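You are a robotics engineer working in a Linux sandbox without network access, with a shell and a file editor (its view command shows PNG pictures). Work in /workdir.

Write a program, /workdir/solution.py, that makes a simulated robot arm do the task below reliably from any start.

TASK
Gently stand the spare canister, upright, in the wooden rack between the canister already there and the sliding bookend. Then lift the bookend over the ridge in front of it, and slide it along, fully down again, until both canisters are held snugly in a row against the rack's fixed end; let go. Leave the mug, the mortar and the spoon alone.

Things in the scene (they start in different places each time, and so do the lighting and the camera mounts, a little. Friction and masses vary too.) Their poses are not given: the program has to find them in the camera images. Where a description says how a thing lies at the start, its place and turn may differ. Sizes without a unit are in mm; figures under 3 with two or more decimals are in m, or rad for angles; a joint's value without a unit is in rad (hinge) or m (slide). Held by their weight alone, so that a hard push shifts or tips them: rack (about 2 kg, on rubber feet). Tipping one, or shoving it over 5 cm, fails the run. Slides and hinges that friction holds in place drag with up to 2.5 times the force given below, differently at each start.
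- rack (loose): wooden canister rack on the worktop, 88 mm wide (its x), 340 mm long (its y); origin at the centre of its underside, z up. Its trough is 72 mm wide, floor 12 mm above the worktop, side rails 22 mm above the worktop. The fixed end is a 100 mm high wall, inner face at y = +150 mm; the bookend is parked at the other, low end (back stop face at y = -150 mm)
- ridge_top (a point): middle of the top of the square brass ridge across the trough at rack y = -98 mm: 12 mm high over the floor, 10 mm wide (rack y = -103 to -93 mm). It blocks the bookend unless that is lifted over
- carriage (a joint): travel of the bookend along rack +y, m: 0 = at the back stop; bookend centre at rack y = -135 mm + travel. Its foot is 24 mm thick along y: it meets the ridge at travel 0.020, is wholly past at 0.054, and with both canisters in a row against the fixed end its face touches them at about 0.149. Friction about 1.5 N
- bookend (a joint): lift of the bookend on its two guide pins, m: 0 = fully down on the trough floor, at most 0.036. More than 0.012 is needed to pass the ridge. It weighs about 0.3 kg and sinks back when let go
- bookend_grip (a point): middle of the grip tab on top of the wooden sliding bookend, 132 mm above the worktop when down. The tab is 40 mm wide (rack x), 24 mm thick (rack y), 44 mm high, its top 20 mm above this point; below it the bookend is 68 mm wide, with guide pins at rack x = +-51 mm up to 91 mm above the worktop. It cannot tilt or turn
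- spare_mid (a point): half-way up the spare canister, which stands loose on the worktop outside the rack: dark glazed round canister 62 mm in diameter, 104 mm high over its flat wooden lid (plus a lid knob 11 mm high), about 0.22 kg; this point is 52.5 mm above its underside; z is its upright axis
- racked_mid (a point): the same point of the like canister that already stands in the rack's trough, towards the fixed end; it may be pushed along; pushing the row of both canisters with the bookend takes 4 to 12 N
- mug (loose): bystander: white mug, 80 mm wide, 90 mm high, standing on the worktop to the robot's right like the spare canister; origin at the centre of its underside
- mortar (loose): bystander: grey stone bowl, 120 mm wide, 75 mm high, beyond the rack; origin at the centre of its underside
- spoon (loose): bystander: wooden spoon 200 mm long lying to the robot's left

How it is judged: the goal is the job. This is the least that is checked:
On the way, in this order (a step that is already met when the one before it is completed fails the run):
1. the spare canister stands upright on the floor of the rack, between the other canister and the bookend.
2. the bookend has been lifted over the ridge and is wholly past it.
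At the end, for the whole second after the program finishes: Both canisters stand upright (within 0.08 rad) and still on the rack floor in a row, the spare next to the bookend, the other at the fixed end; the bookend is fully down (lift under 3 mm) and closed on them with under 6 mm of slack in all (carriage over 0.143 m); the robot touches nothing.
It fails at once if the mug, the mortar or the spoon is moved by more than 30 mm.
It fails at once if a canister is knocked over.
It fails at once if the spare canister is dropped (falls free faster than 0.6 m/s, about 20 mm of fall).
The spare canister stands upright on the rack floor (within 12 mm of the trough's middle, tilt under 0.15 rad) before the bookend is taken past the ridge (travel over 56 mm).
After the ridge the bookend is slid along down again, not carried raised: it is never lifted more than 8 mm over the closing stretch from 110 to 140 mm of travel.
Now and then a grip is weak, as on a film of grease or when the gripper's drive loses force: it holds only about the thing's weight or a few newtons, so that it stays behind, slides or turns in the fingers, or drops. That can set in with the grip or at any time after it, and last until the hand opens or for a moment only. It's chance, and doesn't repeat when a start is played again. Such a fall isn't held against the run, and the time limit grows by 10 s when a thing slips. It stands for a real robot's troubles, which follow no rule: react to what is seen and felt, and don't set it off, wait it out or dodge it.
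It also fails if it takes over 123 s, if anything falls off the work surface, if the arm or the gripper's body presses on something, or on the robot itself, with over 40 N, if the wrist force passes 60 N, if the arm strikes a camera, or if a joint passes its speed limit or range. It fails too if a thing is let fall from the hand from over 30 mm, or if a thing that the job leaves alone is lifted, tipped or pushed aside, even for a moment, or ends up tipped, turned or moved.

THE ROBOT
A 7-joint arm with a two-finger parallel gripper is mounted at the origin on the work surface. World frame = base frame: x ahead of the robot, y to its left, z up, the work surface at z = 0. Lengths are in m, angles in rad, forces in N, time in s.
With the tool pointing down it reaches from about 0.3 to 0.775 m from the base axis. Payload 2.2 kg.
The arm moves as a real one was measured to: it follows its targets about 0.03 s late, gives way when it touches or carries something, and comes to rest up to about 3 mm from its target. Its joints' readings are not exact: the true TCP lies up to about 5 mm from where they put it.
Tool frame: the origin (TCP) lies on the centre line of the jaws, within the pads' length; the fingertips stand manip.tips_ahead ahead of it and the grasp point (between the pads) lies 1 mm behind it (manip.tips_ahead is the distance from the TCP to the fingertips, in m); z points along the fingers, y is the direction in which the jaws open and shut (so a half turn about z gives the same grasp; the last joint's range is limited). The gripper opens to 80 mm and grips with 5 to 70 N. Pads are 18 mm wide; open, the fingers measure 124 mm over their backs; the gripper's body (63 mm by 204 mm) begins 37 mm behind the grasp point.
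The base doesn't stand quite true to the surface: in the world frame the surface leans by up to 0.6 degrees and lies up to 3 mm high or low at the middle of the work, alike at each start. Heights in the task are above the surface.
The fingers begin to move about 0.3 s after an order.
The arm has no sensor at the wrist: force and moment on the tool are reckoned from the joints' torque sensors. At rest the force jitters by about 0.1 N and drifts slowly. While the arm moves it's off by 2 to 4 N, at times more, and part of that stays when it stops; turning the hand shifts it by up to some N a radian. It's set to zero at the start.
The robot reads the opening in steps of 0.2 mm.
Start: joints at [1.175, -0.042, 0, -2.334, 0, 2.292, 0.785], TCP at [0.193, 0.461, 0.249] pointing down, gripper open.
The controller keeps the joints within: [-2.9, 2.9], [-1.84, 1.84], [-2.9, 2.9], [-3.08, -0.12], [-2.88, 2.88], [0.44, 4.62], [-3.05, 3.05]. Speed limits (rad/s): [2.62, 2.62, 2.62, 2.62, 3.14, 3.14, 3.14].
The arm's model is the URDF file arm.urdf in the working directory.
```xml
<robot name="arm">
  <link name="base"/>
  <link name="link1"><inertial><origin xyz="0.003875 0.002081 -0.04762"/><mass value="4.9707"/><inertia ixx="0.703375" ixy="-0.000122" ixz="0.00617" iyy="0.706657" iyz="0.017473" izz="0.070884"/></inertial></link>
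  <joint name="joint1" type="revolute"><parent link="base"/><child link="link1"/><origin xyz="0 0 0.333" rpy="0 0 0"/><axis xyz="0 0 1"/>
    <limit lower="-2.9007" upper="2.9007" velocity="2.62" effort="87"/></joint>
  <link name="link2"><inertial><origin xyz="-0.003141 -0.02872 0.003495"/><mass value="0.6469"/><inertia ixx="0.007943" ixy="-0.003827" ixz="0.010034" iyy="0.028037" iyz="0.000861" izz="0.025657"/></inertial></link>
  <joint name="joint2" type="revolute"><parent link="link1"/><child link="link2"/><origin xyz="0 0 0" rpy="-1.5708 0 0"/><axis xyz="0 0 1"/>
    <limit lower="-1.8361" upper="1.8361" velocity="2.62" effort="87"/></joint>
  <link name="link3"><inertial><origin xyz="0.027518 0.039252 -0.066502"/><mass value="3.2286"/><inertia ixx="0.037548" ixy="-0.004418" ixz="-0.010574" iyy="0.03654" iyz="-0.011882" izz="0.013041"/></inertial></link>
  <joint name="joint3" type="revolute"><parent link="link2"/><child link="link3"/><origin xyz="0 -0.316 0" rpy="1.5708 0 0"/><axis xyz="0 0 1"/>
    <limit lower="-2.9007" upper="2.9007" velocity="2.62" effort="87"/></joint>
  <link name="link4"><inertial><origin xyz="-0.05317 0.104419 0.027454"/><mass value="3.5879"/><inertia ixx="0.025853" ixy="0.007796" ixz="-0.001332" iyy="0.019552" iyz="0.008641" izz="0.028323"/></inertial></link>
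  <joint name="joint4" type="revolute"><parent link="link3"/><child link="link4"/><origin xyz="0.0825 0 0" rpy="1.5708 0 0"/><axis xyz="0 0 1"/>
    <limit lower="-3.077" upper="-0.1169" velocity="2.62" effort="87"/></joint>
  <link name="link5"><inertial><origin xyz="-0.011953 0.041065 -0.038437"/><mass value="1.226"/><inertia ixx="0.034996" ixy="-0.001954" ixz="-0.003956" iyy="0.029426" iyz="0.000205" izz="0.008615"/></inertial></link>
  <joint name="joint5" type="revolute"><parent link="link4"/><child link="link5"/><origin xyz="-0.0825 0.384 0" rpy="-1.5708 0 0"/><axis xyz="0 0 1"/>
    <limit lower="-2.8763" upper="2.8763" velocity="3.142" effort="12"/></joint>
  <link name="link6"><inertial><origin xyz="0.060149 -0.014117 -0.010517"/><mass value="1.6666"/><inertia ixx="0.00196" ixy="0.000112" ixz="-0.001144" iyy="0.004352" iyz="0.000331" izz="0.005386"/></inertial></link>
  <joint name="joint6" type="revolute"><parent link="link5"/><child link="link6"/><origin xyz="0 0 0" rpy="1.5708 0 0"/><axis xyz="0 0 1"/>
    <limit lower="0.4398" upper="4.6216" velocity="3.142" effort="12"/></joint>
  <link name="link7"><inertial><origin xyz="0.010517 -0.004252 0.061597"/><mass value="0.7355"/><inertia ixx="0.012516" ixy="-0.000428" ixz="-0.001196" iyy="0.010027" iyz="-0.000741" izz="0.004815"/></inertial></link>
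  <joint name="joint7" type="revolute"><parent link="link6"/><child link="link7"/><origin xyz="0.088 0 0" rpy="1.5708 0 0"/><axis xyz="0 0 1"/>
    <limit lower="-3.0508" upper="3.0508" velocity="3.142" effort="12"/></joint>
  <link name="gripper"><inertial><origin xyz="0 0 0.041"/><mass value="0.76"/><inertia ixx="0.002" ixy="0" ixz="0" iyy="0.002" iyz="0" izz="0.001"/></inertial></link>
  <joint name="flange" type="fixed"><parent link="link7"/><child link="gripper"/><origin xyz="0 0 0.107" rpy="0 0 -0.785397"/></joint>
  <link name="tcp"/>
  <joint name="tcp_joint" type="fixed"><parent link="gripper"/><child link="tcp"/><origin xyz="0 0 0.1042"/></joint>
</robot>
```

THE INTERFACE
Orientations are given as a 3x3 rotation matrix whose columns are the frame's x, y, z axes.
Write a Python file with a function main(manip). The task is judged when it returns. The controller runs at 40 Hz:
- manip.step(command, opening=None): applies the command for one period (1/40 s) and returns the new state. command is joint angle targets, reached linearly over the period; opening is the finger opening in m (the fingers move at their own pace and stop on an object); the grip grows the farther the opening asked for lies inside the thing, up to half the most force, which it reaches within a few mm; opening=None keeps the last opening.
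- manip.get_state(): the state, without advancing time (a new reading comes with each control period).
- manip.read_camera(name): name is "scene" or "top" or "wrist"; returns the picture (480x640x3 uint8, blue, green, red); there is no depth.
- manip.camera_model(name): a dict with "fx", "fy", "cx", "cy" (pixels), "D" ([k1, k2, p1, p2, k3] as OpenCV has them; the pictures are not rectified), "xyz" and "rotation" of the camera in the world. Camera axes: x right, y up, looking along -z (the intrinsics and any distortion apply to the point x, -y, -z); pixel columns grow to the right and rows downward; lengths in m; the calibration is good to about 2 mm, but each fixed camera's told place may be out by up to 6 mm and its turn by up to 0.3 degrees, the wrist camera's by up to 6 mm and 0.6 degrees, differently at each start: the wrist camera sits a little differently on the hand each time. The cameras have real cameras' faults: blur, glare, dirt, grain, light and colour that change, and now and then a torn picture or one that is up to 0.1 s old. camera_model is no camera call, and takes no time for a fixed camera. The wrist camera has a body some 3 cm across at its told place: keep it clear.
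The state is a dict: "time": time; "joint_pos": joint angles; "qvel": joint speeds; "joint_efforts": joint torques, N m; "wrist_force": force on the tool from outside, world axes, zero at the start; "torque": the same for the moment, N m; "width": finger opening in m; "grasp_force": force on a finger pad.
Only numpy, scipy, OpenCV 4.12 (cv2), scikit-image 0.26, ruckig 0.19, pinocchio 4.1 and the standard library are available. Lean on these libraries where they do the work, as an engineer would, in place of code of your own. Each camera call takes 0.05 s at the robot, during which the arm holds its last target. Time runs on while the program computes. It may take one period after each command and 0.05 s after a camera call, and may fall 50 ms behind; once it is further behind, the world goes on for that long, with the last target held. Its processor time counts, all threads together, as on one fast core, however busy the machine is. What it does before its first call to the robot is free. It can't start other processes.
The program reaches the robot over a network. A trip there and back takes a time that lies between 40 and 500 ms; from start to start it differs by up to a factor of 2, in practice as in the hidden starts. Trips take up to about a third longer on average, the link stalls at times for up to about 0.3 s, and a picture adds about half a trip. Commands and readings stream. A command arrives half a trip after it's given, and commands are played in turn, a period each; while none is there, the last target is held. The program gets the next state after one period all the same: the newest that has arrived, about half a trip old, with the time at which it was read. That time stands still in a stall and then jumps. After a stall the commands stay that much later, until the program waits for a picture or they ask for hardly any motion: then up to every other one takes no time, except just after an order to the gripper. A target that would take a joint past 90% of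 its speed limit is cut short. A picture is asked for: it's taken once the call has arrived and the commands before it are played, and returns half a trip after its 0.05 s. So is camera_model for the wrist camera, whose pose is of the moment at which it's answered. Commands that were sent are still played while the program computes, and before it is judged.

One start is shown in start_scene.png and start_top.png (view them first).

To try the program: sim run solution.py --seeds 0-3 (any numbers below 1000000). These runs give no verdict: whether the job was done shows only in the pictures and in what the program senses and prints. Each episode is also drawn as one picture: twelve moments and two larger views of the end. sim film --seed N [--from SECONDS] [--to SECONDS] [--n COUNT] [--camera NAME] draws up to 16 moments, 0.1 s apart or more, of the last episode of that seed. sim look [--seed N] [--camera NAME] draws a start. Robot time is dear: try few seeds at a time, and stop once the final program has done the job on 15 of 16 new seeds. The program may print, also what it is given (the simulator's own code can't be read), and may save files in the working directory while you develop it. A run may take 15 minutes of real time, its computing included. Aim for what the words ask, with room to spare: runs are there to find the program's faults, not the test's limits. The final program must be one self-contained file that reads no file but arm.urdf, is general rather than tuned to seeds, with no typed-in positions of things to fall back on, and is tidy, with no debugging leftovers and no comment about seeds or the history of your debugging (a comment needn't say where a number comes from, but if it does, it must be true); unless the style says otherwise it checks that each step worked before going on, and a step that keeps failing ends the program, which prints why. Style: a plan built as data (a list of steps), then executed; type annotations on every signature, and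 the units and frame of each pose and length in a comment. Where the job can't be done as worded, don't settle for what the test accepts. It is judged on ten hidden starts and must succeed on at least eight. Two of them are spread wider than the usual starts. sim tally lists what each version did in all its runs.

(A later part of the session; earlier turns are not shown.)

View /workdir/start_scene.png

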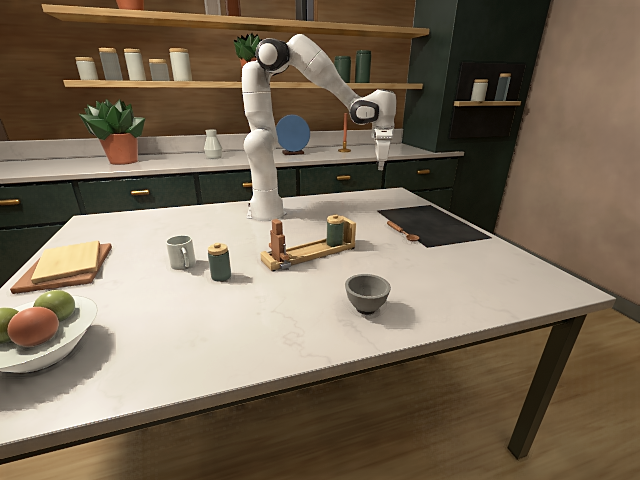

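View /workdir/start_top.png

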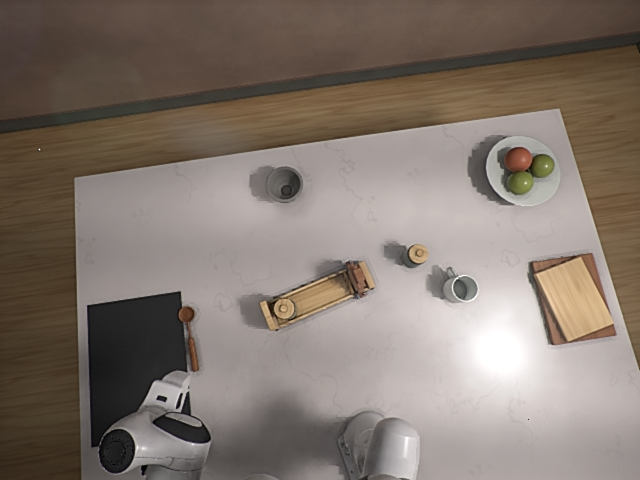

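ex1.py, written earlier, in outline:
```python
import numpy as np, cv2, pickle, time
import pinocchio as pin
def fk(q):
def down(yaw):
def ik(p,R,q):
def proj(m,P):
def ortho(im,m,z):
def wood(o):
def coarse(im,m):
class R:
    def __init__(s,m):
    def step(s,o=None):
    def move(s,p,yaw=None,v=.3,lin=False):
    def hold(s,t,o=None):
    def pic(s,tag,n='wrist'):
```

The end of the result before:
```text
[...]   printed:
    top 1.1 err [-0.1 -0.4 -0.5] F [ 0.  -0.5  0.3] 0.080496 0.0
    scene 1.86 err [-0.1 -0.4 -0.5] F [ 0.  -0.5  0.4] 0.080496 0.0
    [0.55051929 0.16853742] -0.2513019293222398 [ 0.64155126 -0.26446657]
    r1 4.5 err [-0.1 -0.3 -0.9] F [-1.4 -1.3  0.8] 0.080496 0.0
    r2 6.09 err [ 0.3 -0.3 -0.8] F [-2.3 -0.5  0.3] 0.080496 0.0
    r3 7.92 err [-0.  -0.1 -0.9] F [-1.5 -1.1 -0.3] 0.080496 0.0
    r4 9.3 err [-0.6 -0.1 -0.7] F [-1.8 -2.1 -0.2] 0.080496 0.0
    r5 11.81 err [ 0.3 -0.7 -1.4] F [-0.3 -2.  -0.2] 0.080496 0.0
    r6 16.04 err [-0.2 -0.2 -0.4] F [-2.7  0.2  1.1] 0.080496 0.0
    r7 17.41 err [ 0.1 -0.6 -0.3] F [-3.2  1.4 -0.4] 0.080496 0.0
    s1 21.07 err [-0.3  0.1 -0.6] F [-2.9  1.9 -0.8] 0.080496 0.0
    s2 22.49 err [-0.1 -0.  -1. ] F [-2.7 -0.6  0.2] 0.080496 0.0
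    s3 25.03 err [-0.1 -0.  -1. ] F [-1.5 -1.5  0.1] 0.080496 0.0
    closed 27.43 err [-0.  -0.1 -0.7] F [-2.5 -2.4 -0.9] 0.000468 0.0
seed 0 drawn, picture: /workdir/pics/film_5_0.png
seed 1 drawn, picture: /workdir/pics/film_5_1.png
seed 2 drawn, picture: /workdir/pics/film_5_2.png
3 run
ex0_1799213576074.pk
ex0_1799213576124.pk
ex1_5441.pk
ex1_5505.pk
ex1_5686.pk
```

```bash
cd /workdir; cat > show.py <<'E'
import pickle,sys,cv2,numpy as np
def mont(ims,w=3,out='m.png'):
    ims=list(ims)
    while len(ims)%w: ims.append(ims[0]*0)
    cv2.imwrite(out,np.vstack([np.hstack(ims[i:i+w]) for i in range(0,len(ims),w)]))
if __name__=='__main__':
    d=pickle.load(open(sys.argv[1],'rb'))
    mont([cv2.putText(p[2].copy(),p[0],(5,20),0,.7,(0,255,255),2) for p in d['pics'][1:]],out=sys.argv[2])
E
python3 show.py d/ex1_5441.pk m.png; python3 show.py d/ex1_5686.pk m2.png
```

View /workdir/m.png

View /workdir/m2.png

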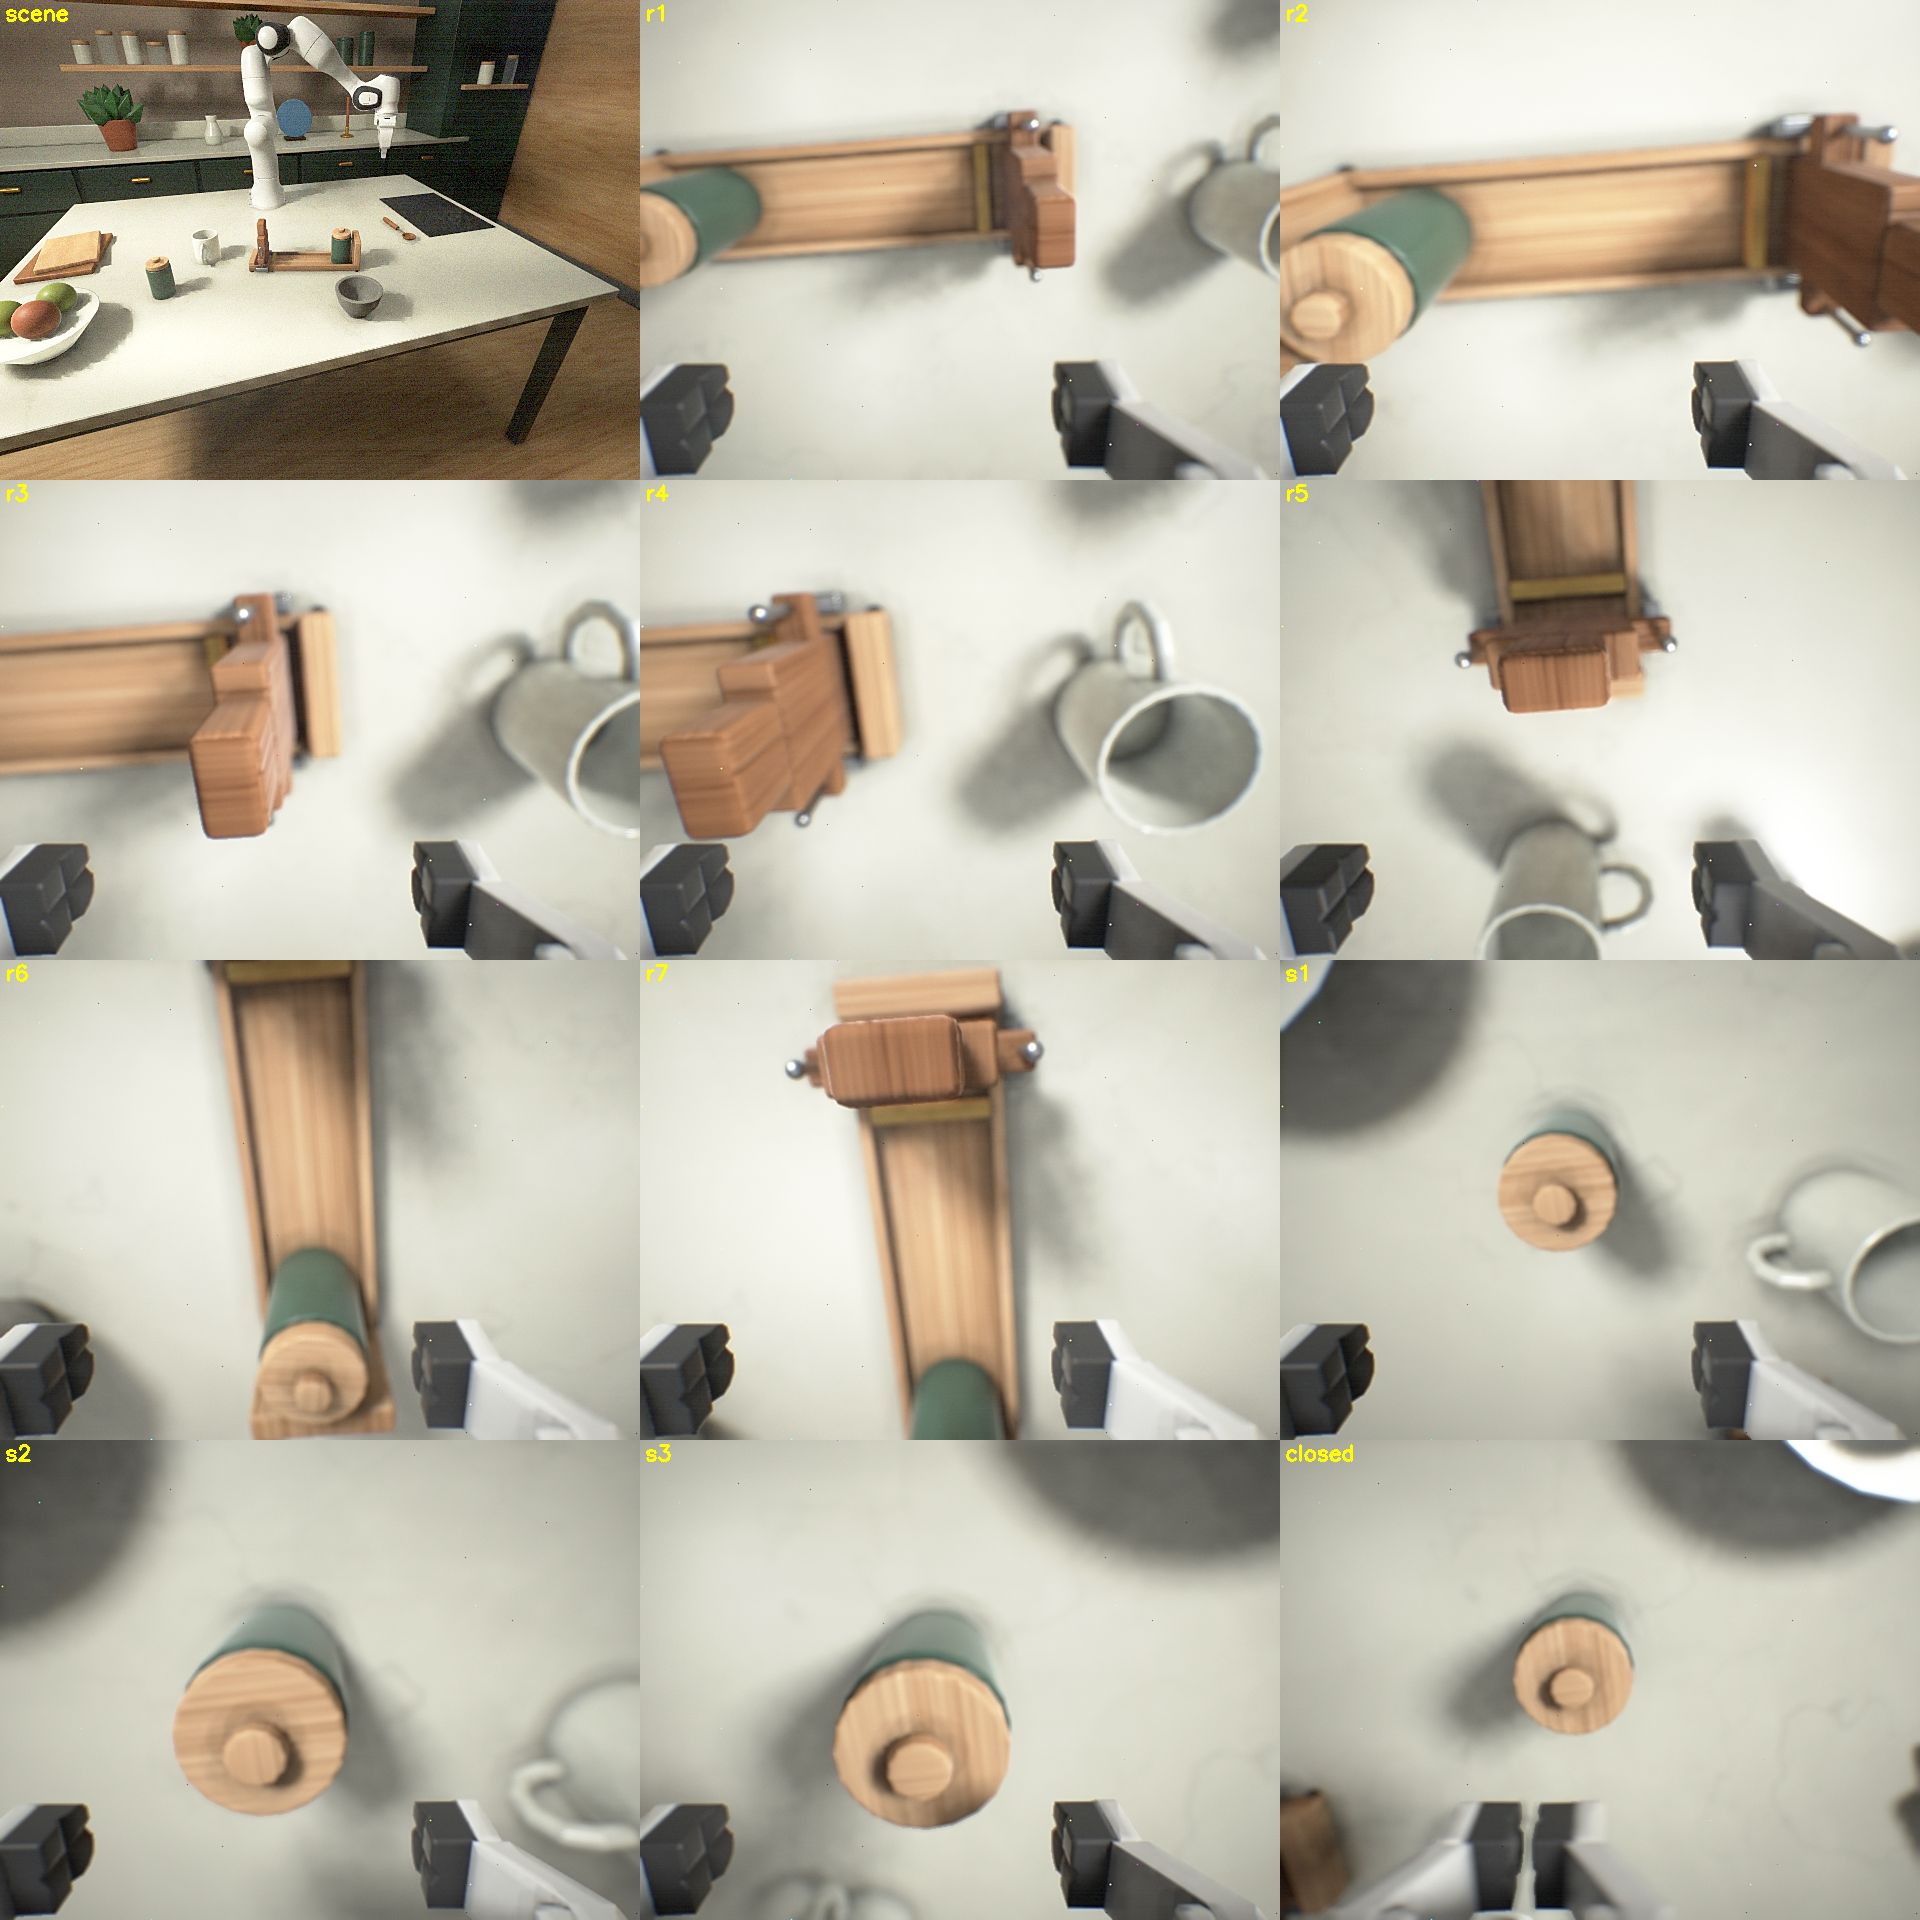

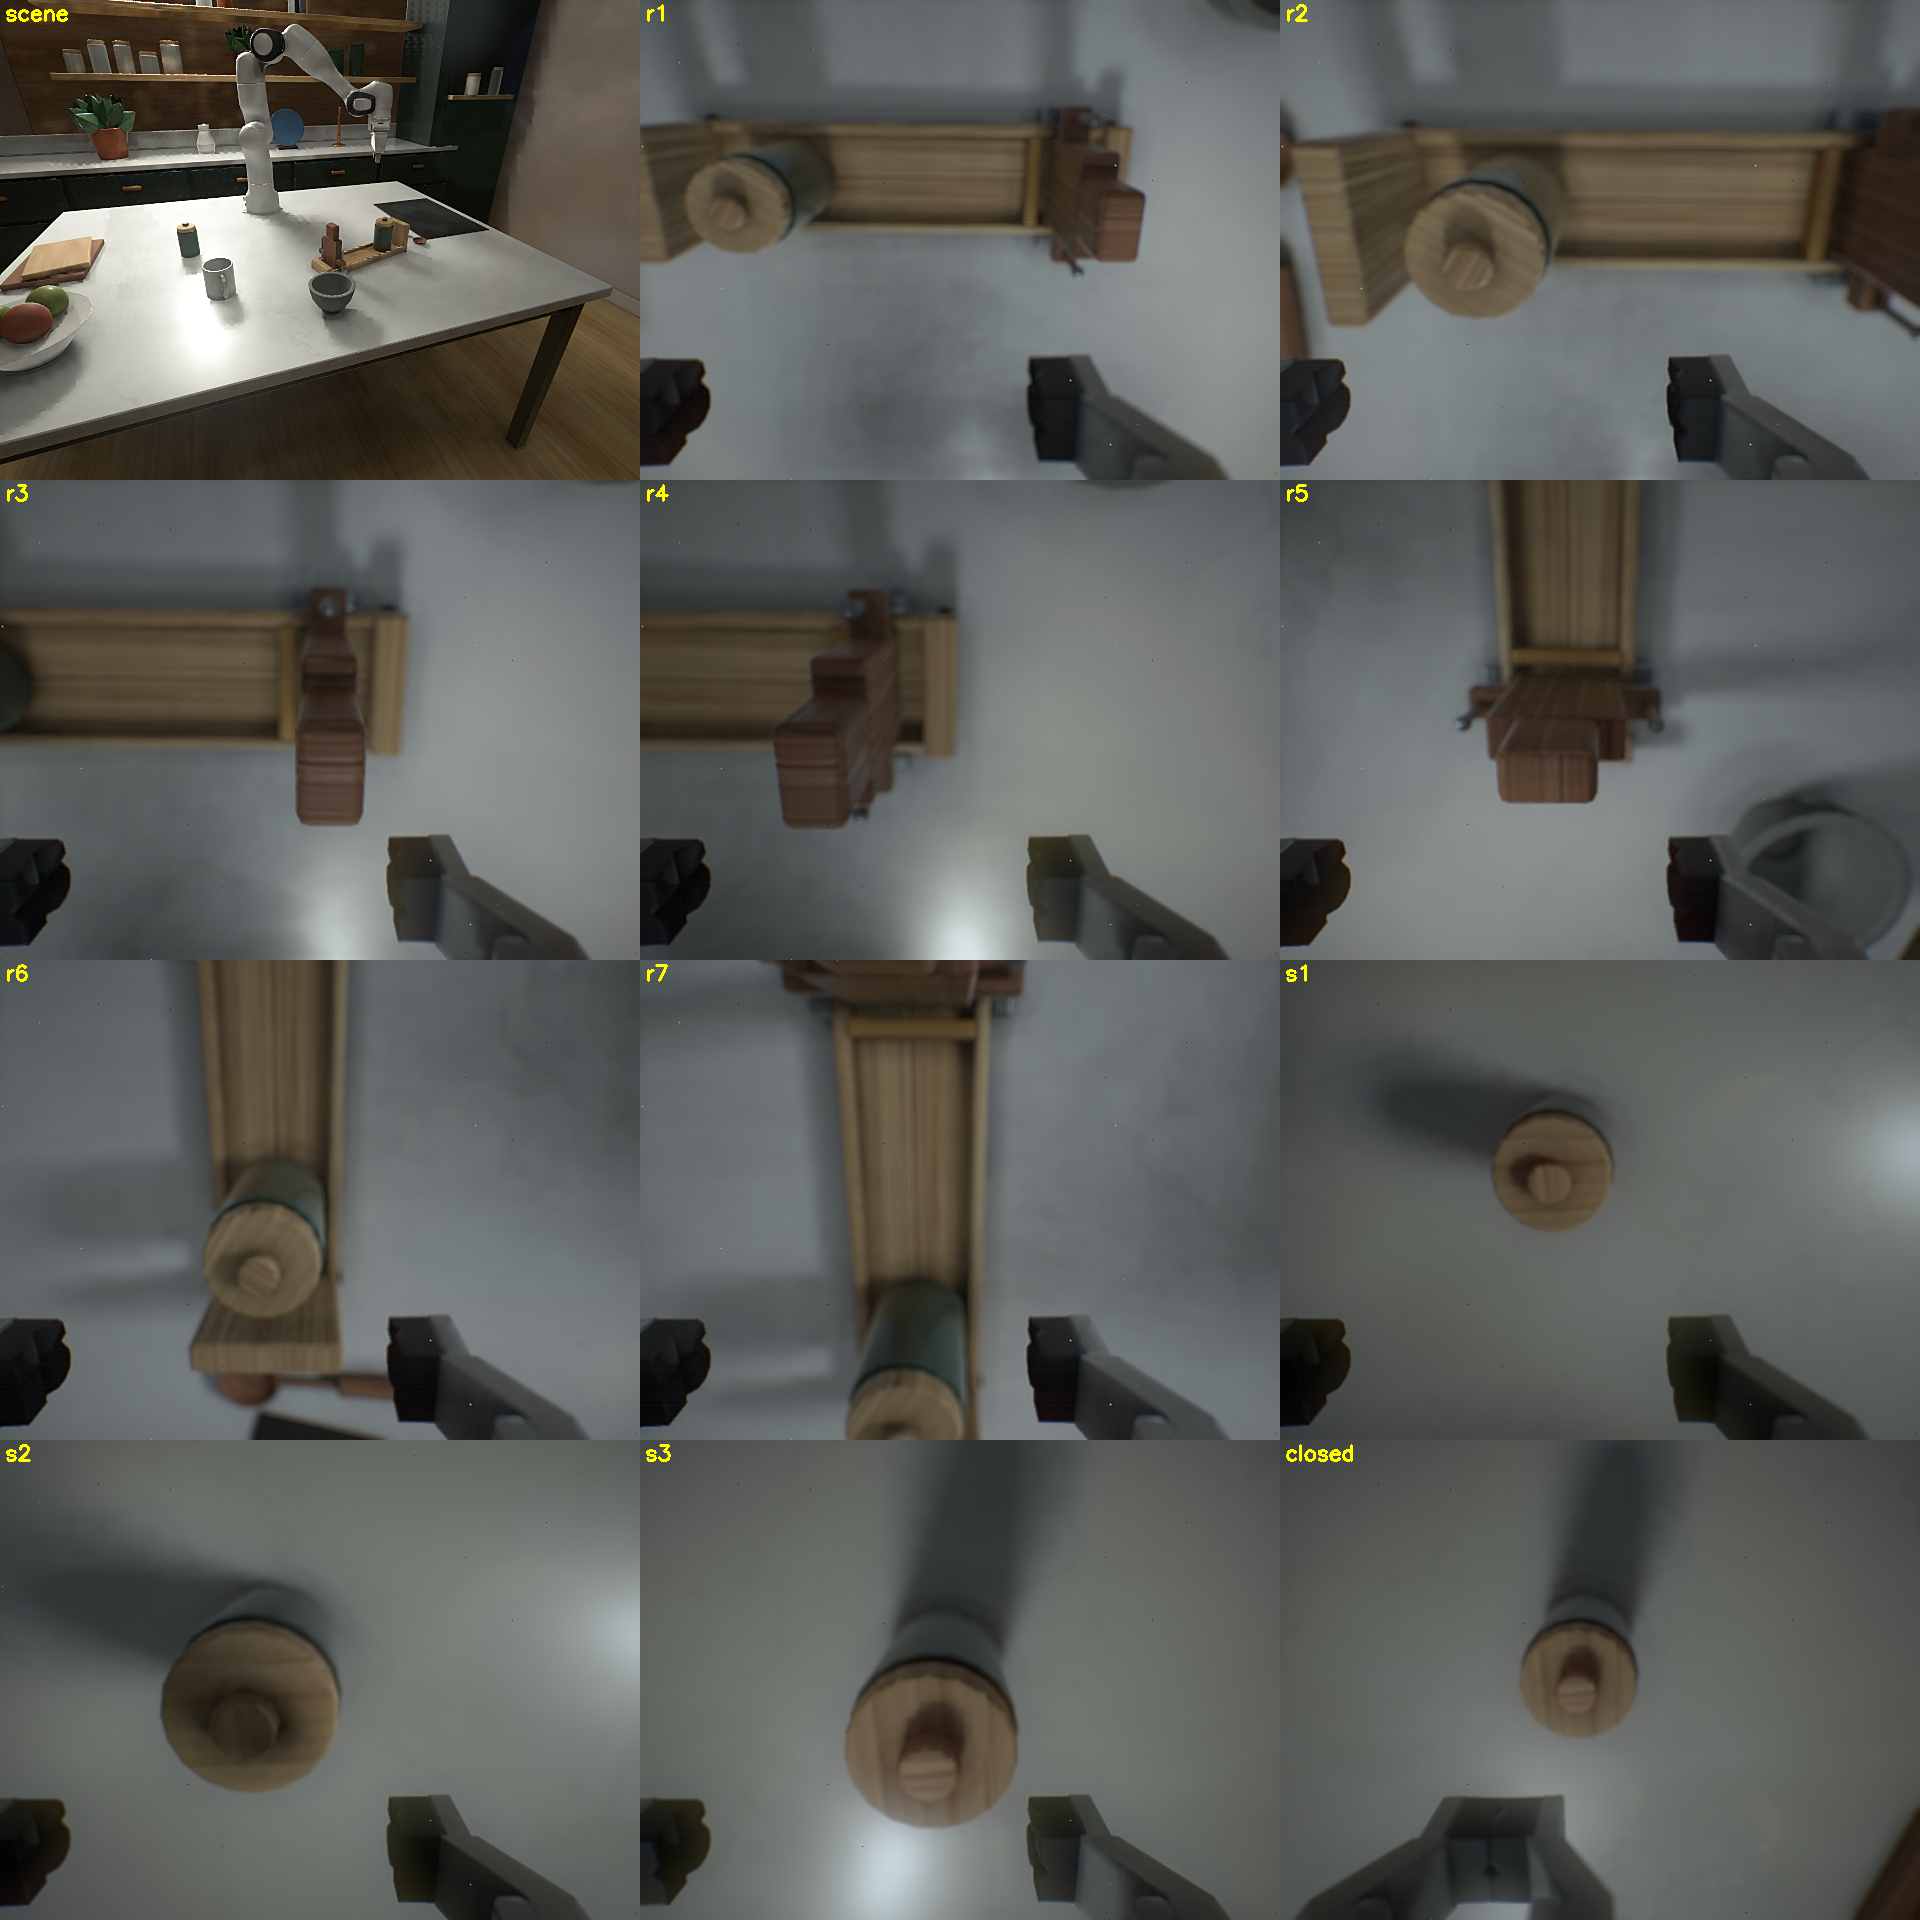

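```bash
cd /workdir; cat > t1.py <<'E'
import pickle,glob,cv2,numpy as np
from show import mont
from ex1 import fk,proj
ims=[];w=[]
for f in sorted(glob.glob('d/ex1*')):
    d=pickle.load(open(f,'rb')); m=d['wm']; p,R=fk(d['q0'])
    im=d['pics'][4][2]
    c=cv2.resize(im[330:480],None,fx=3,fy=3,interpolation=cv2.INTER_CUBIC)
    c=(255*(c/255)**.6).astype(np.uint8)
    P=np.array([[x,y,z] for x in(-.009,.009) for y in(-.04,.04) for z in(.008,-.01)])
    for u,v in proj(m,P@R.T+p): cv2.circle(c,(int(u*3+1),int((v-330)*3+1)),3,(0,0,255),-1)
    ims.append(c)
    for k in (2,5,8):
        im=cv2.GaussianBlur(d['pics'][k][2].astype(np.float32),(0,0),1.5)
        g=np.median((im/im.mean(2,keepdims=True)).reshape(-1,3),0); n=im/g
        w.append(np.clip(60+2*(n[...,2]-n[...,0]),0,255).astype(np.uint8))
mont(ims,1); mont(w,3,'m2.png')
E
python3 t1.py
```

View /workdir/m.png

View /workdir/m2.png

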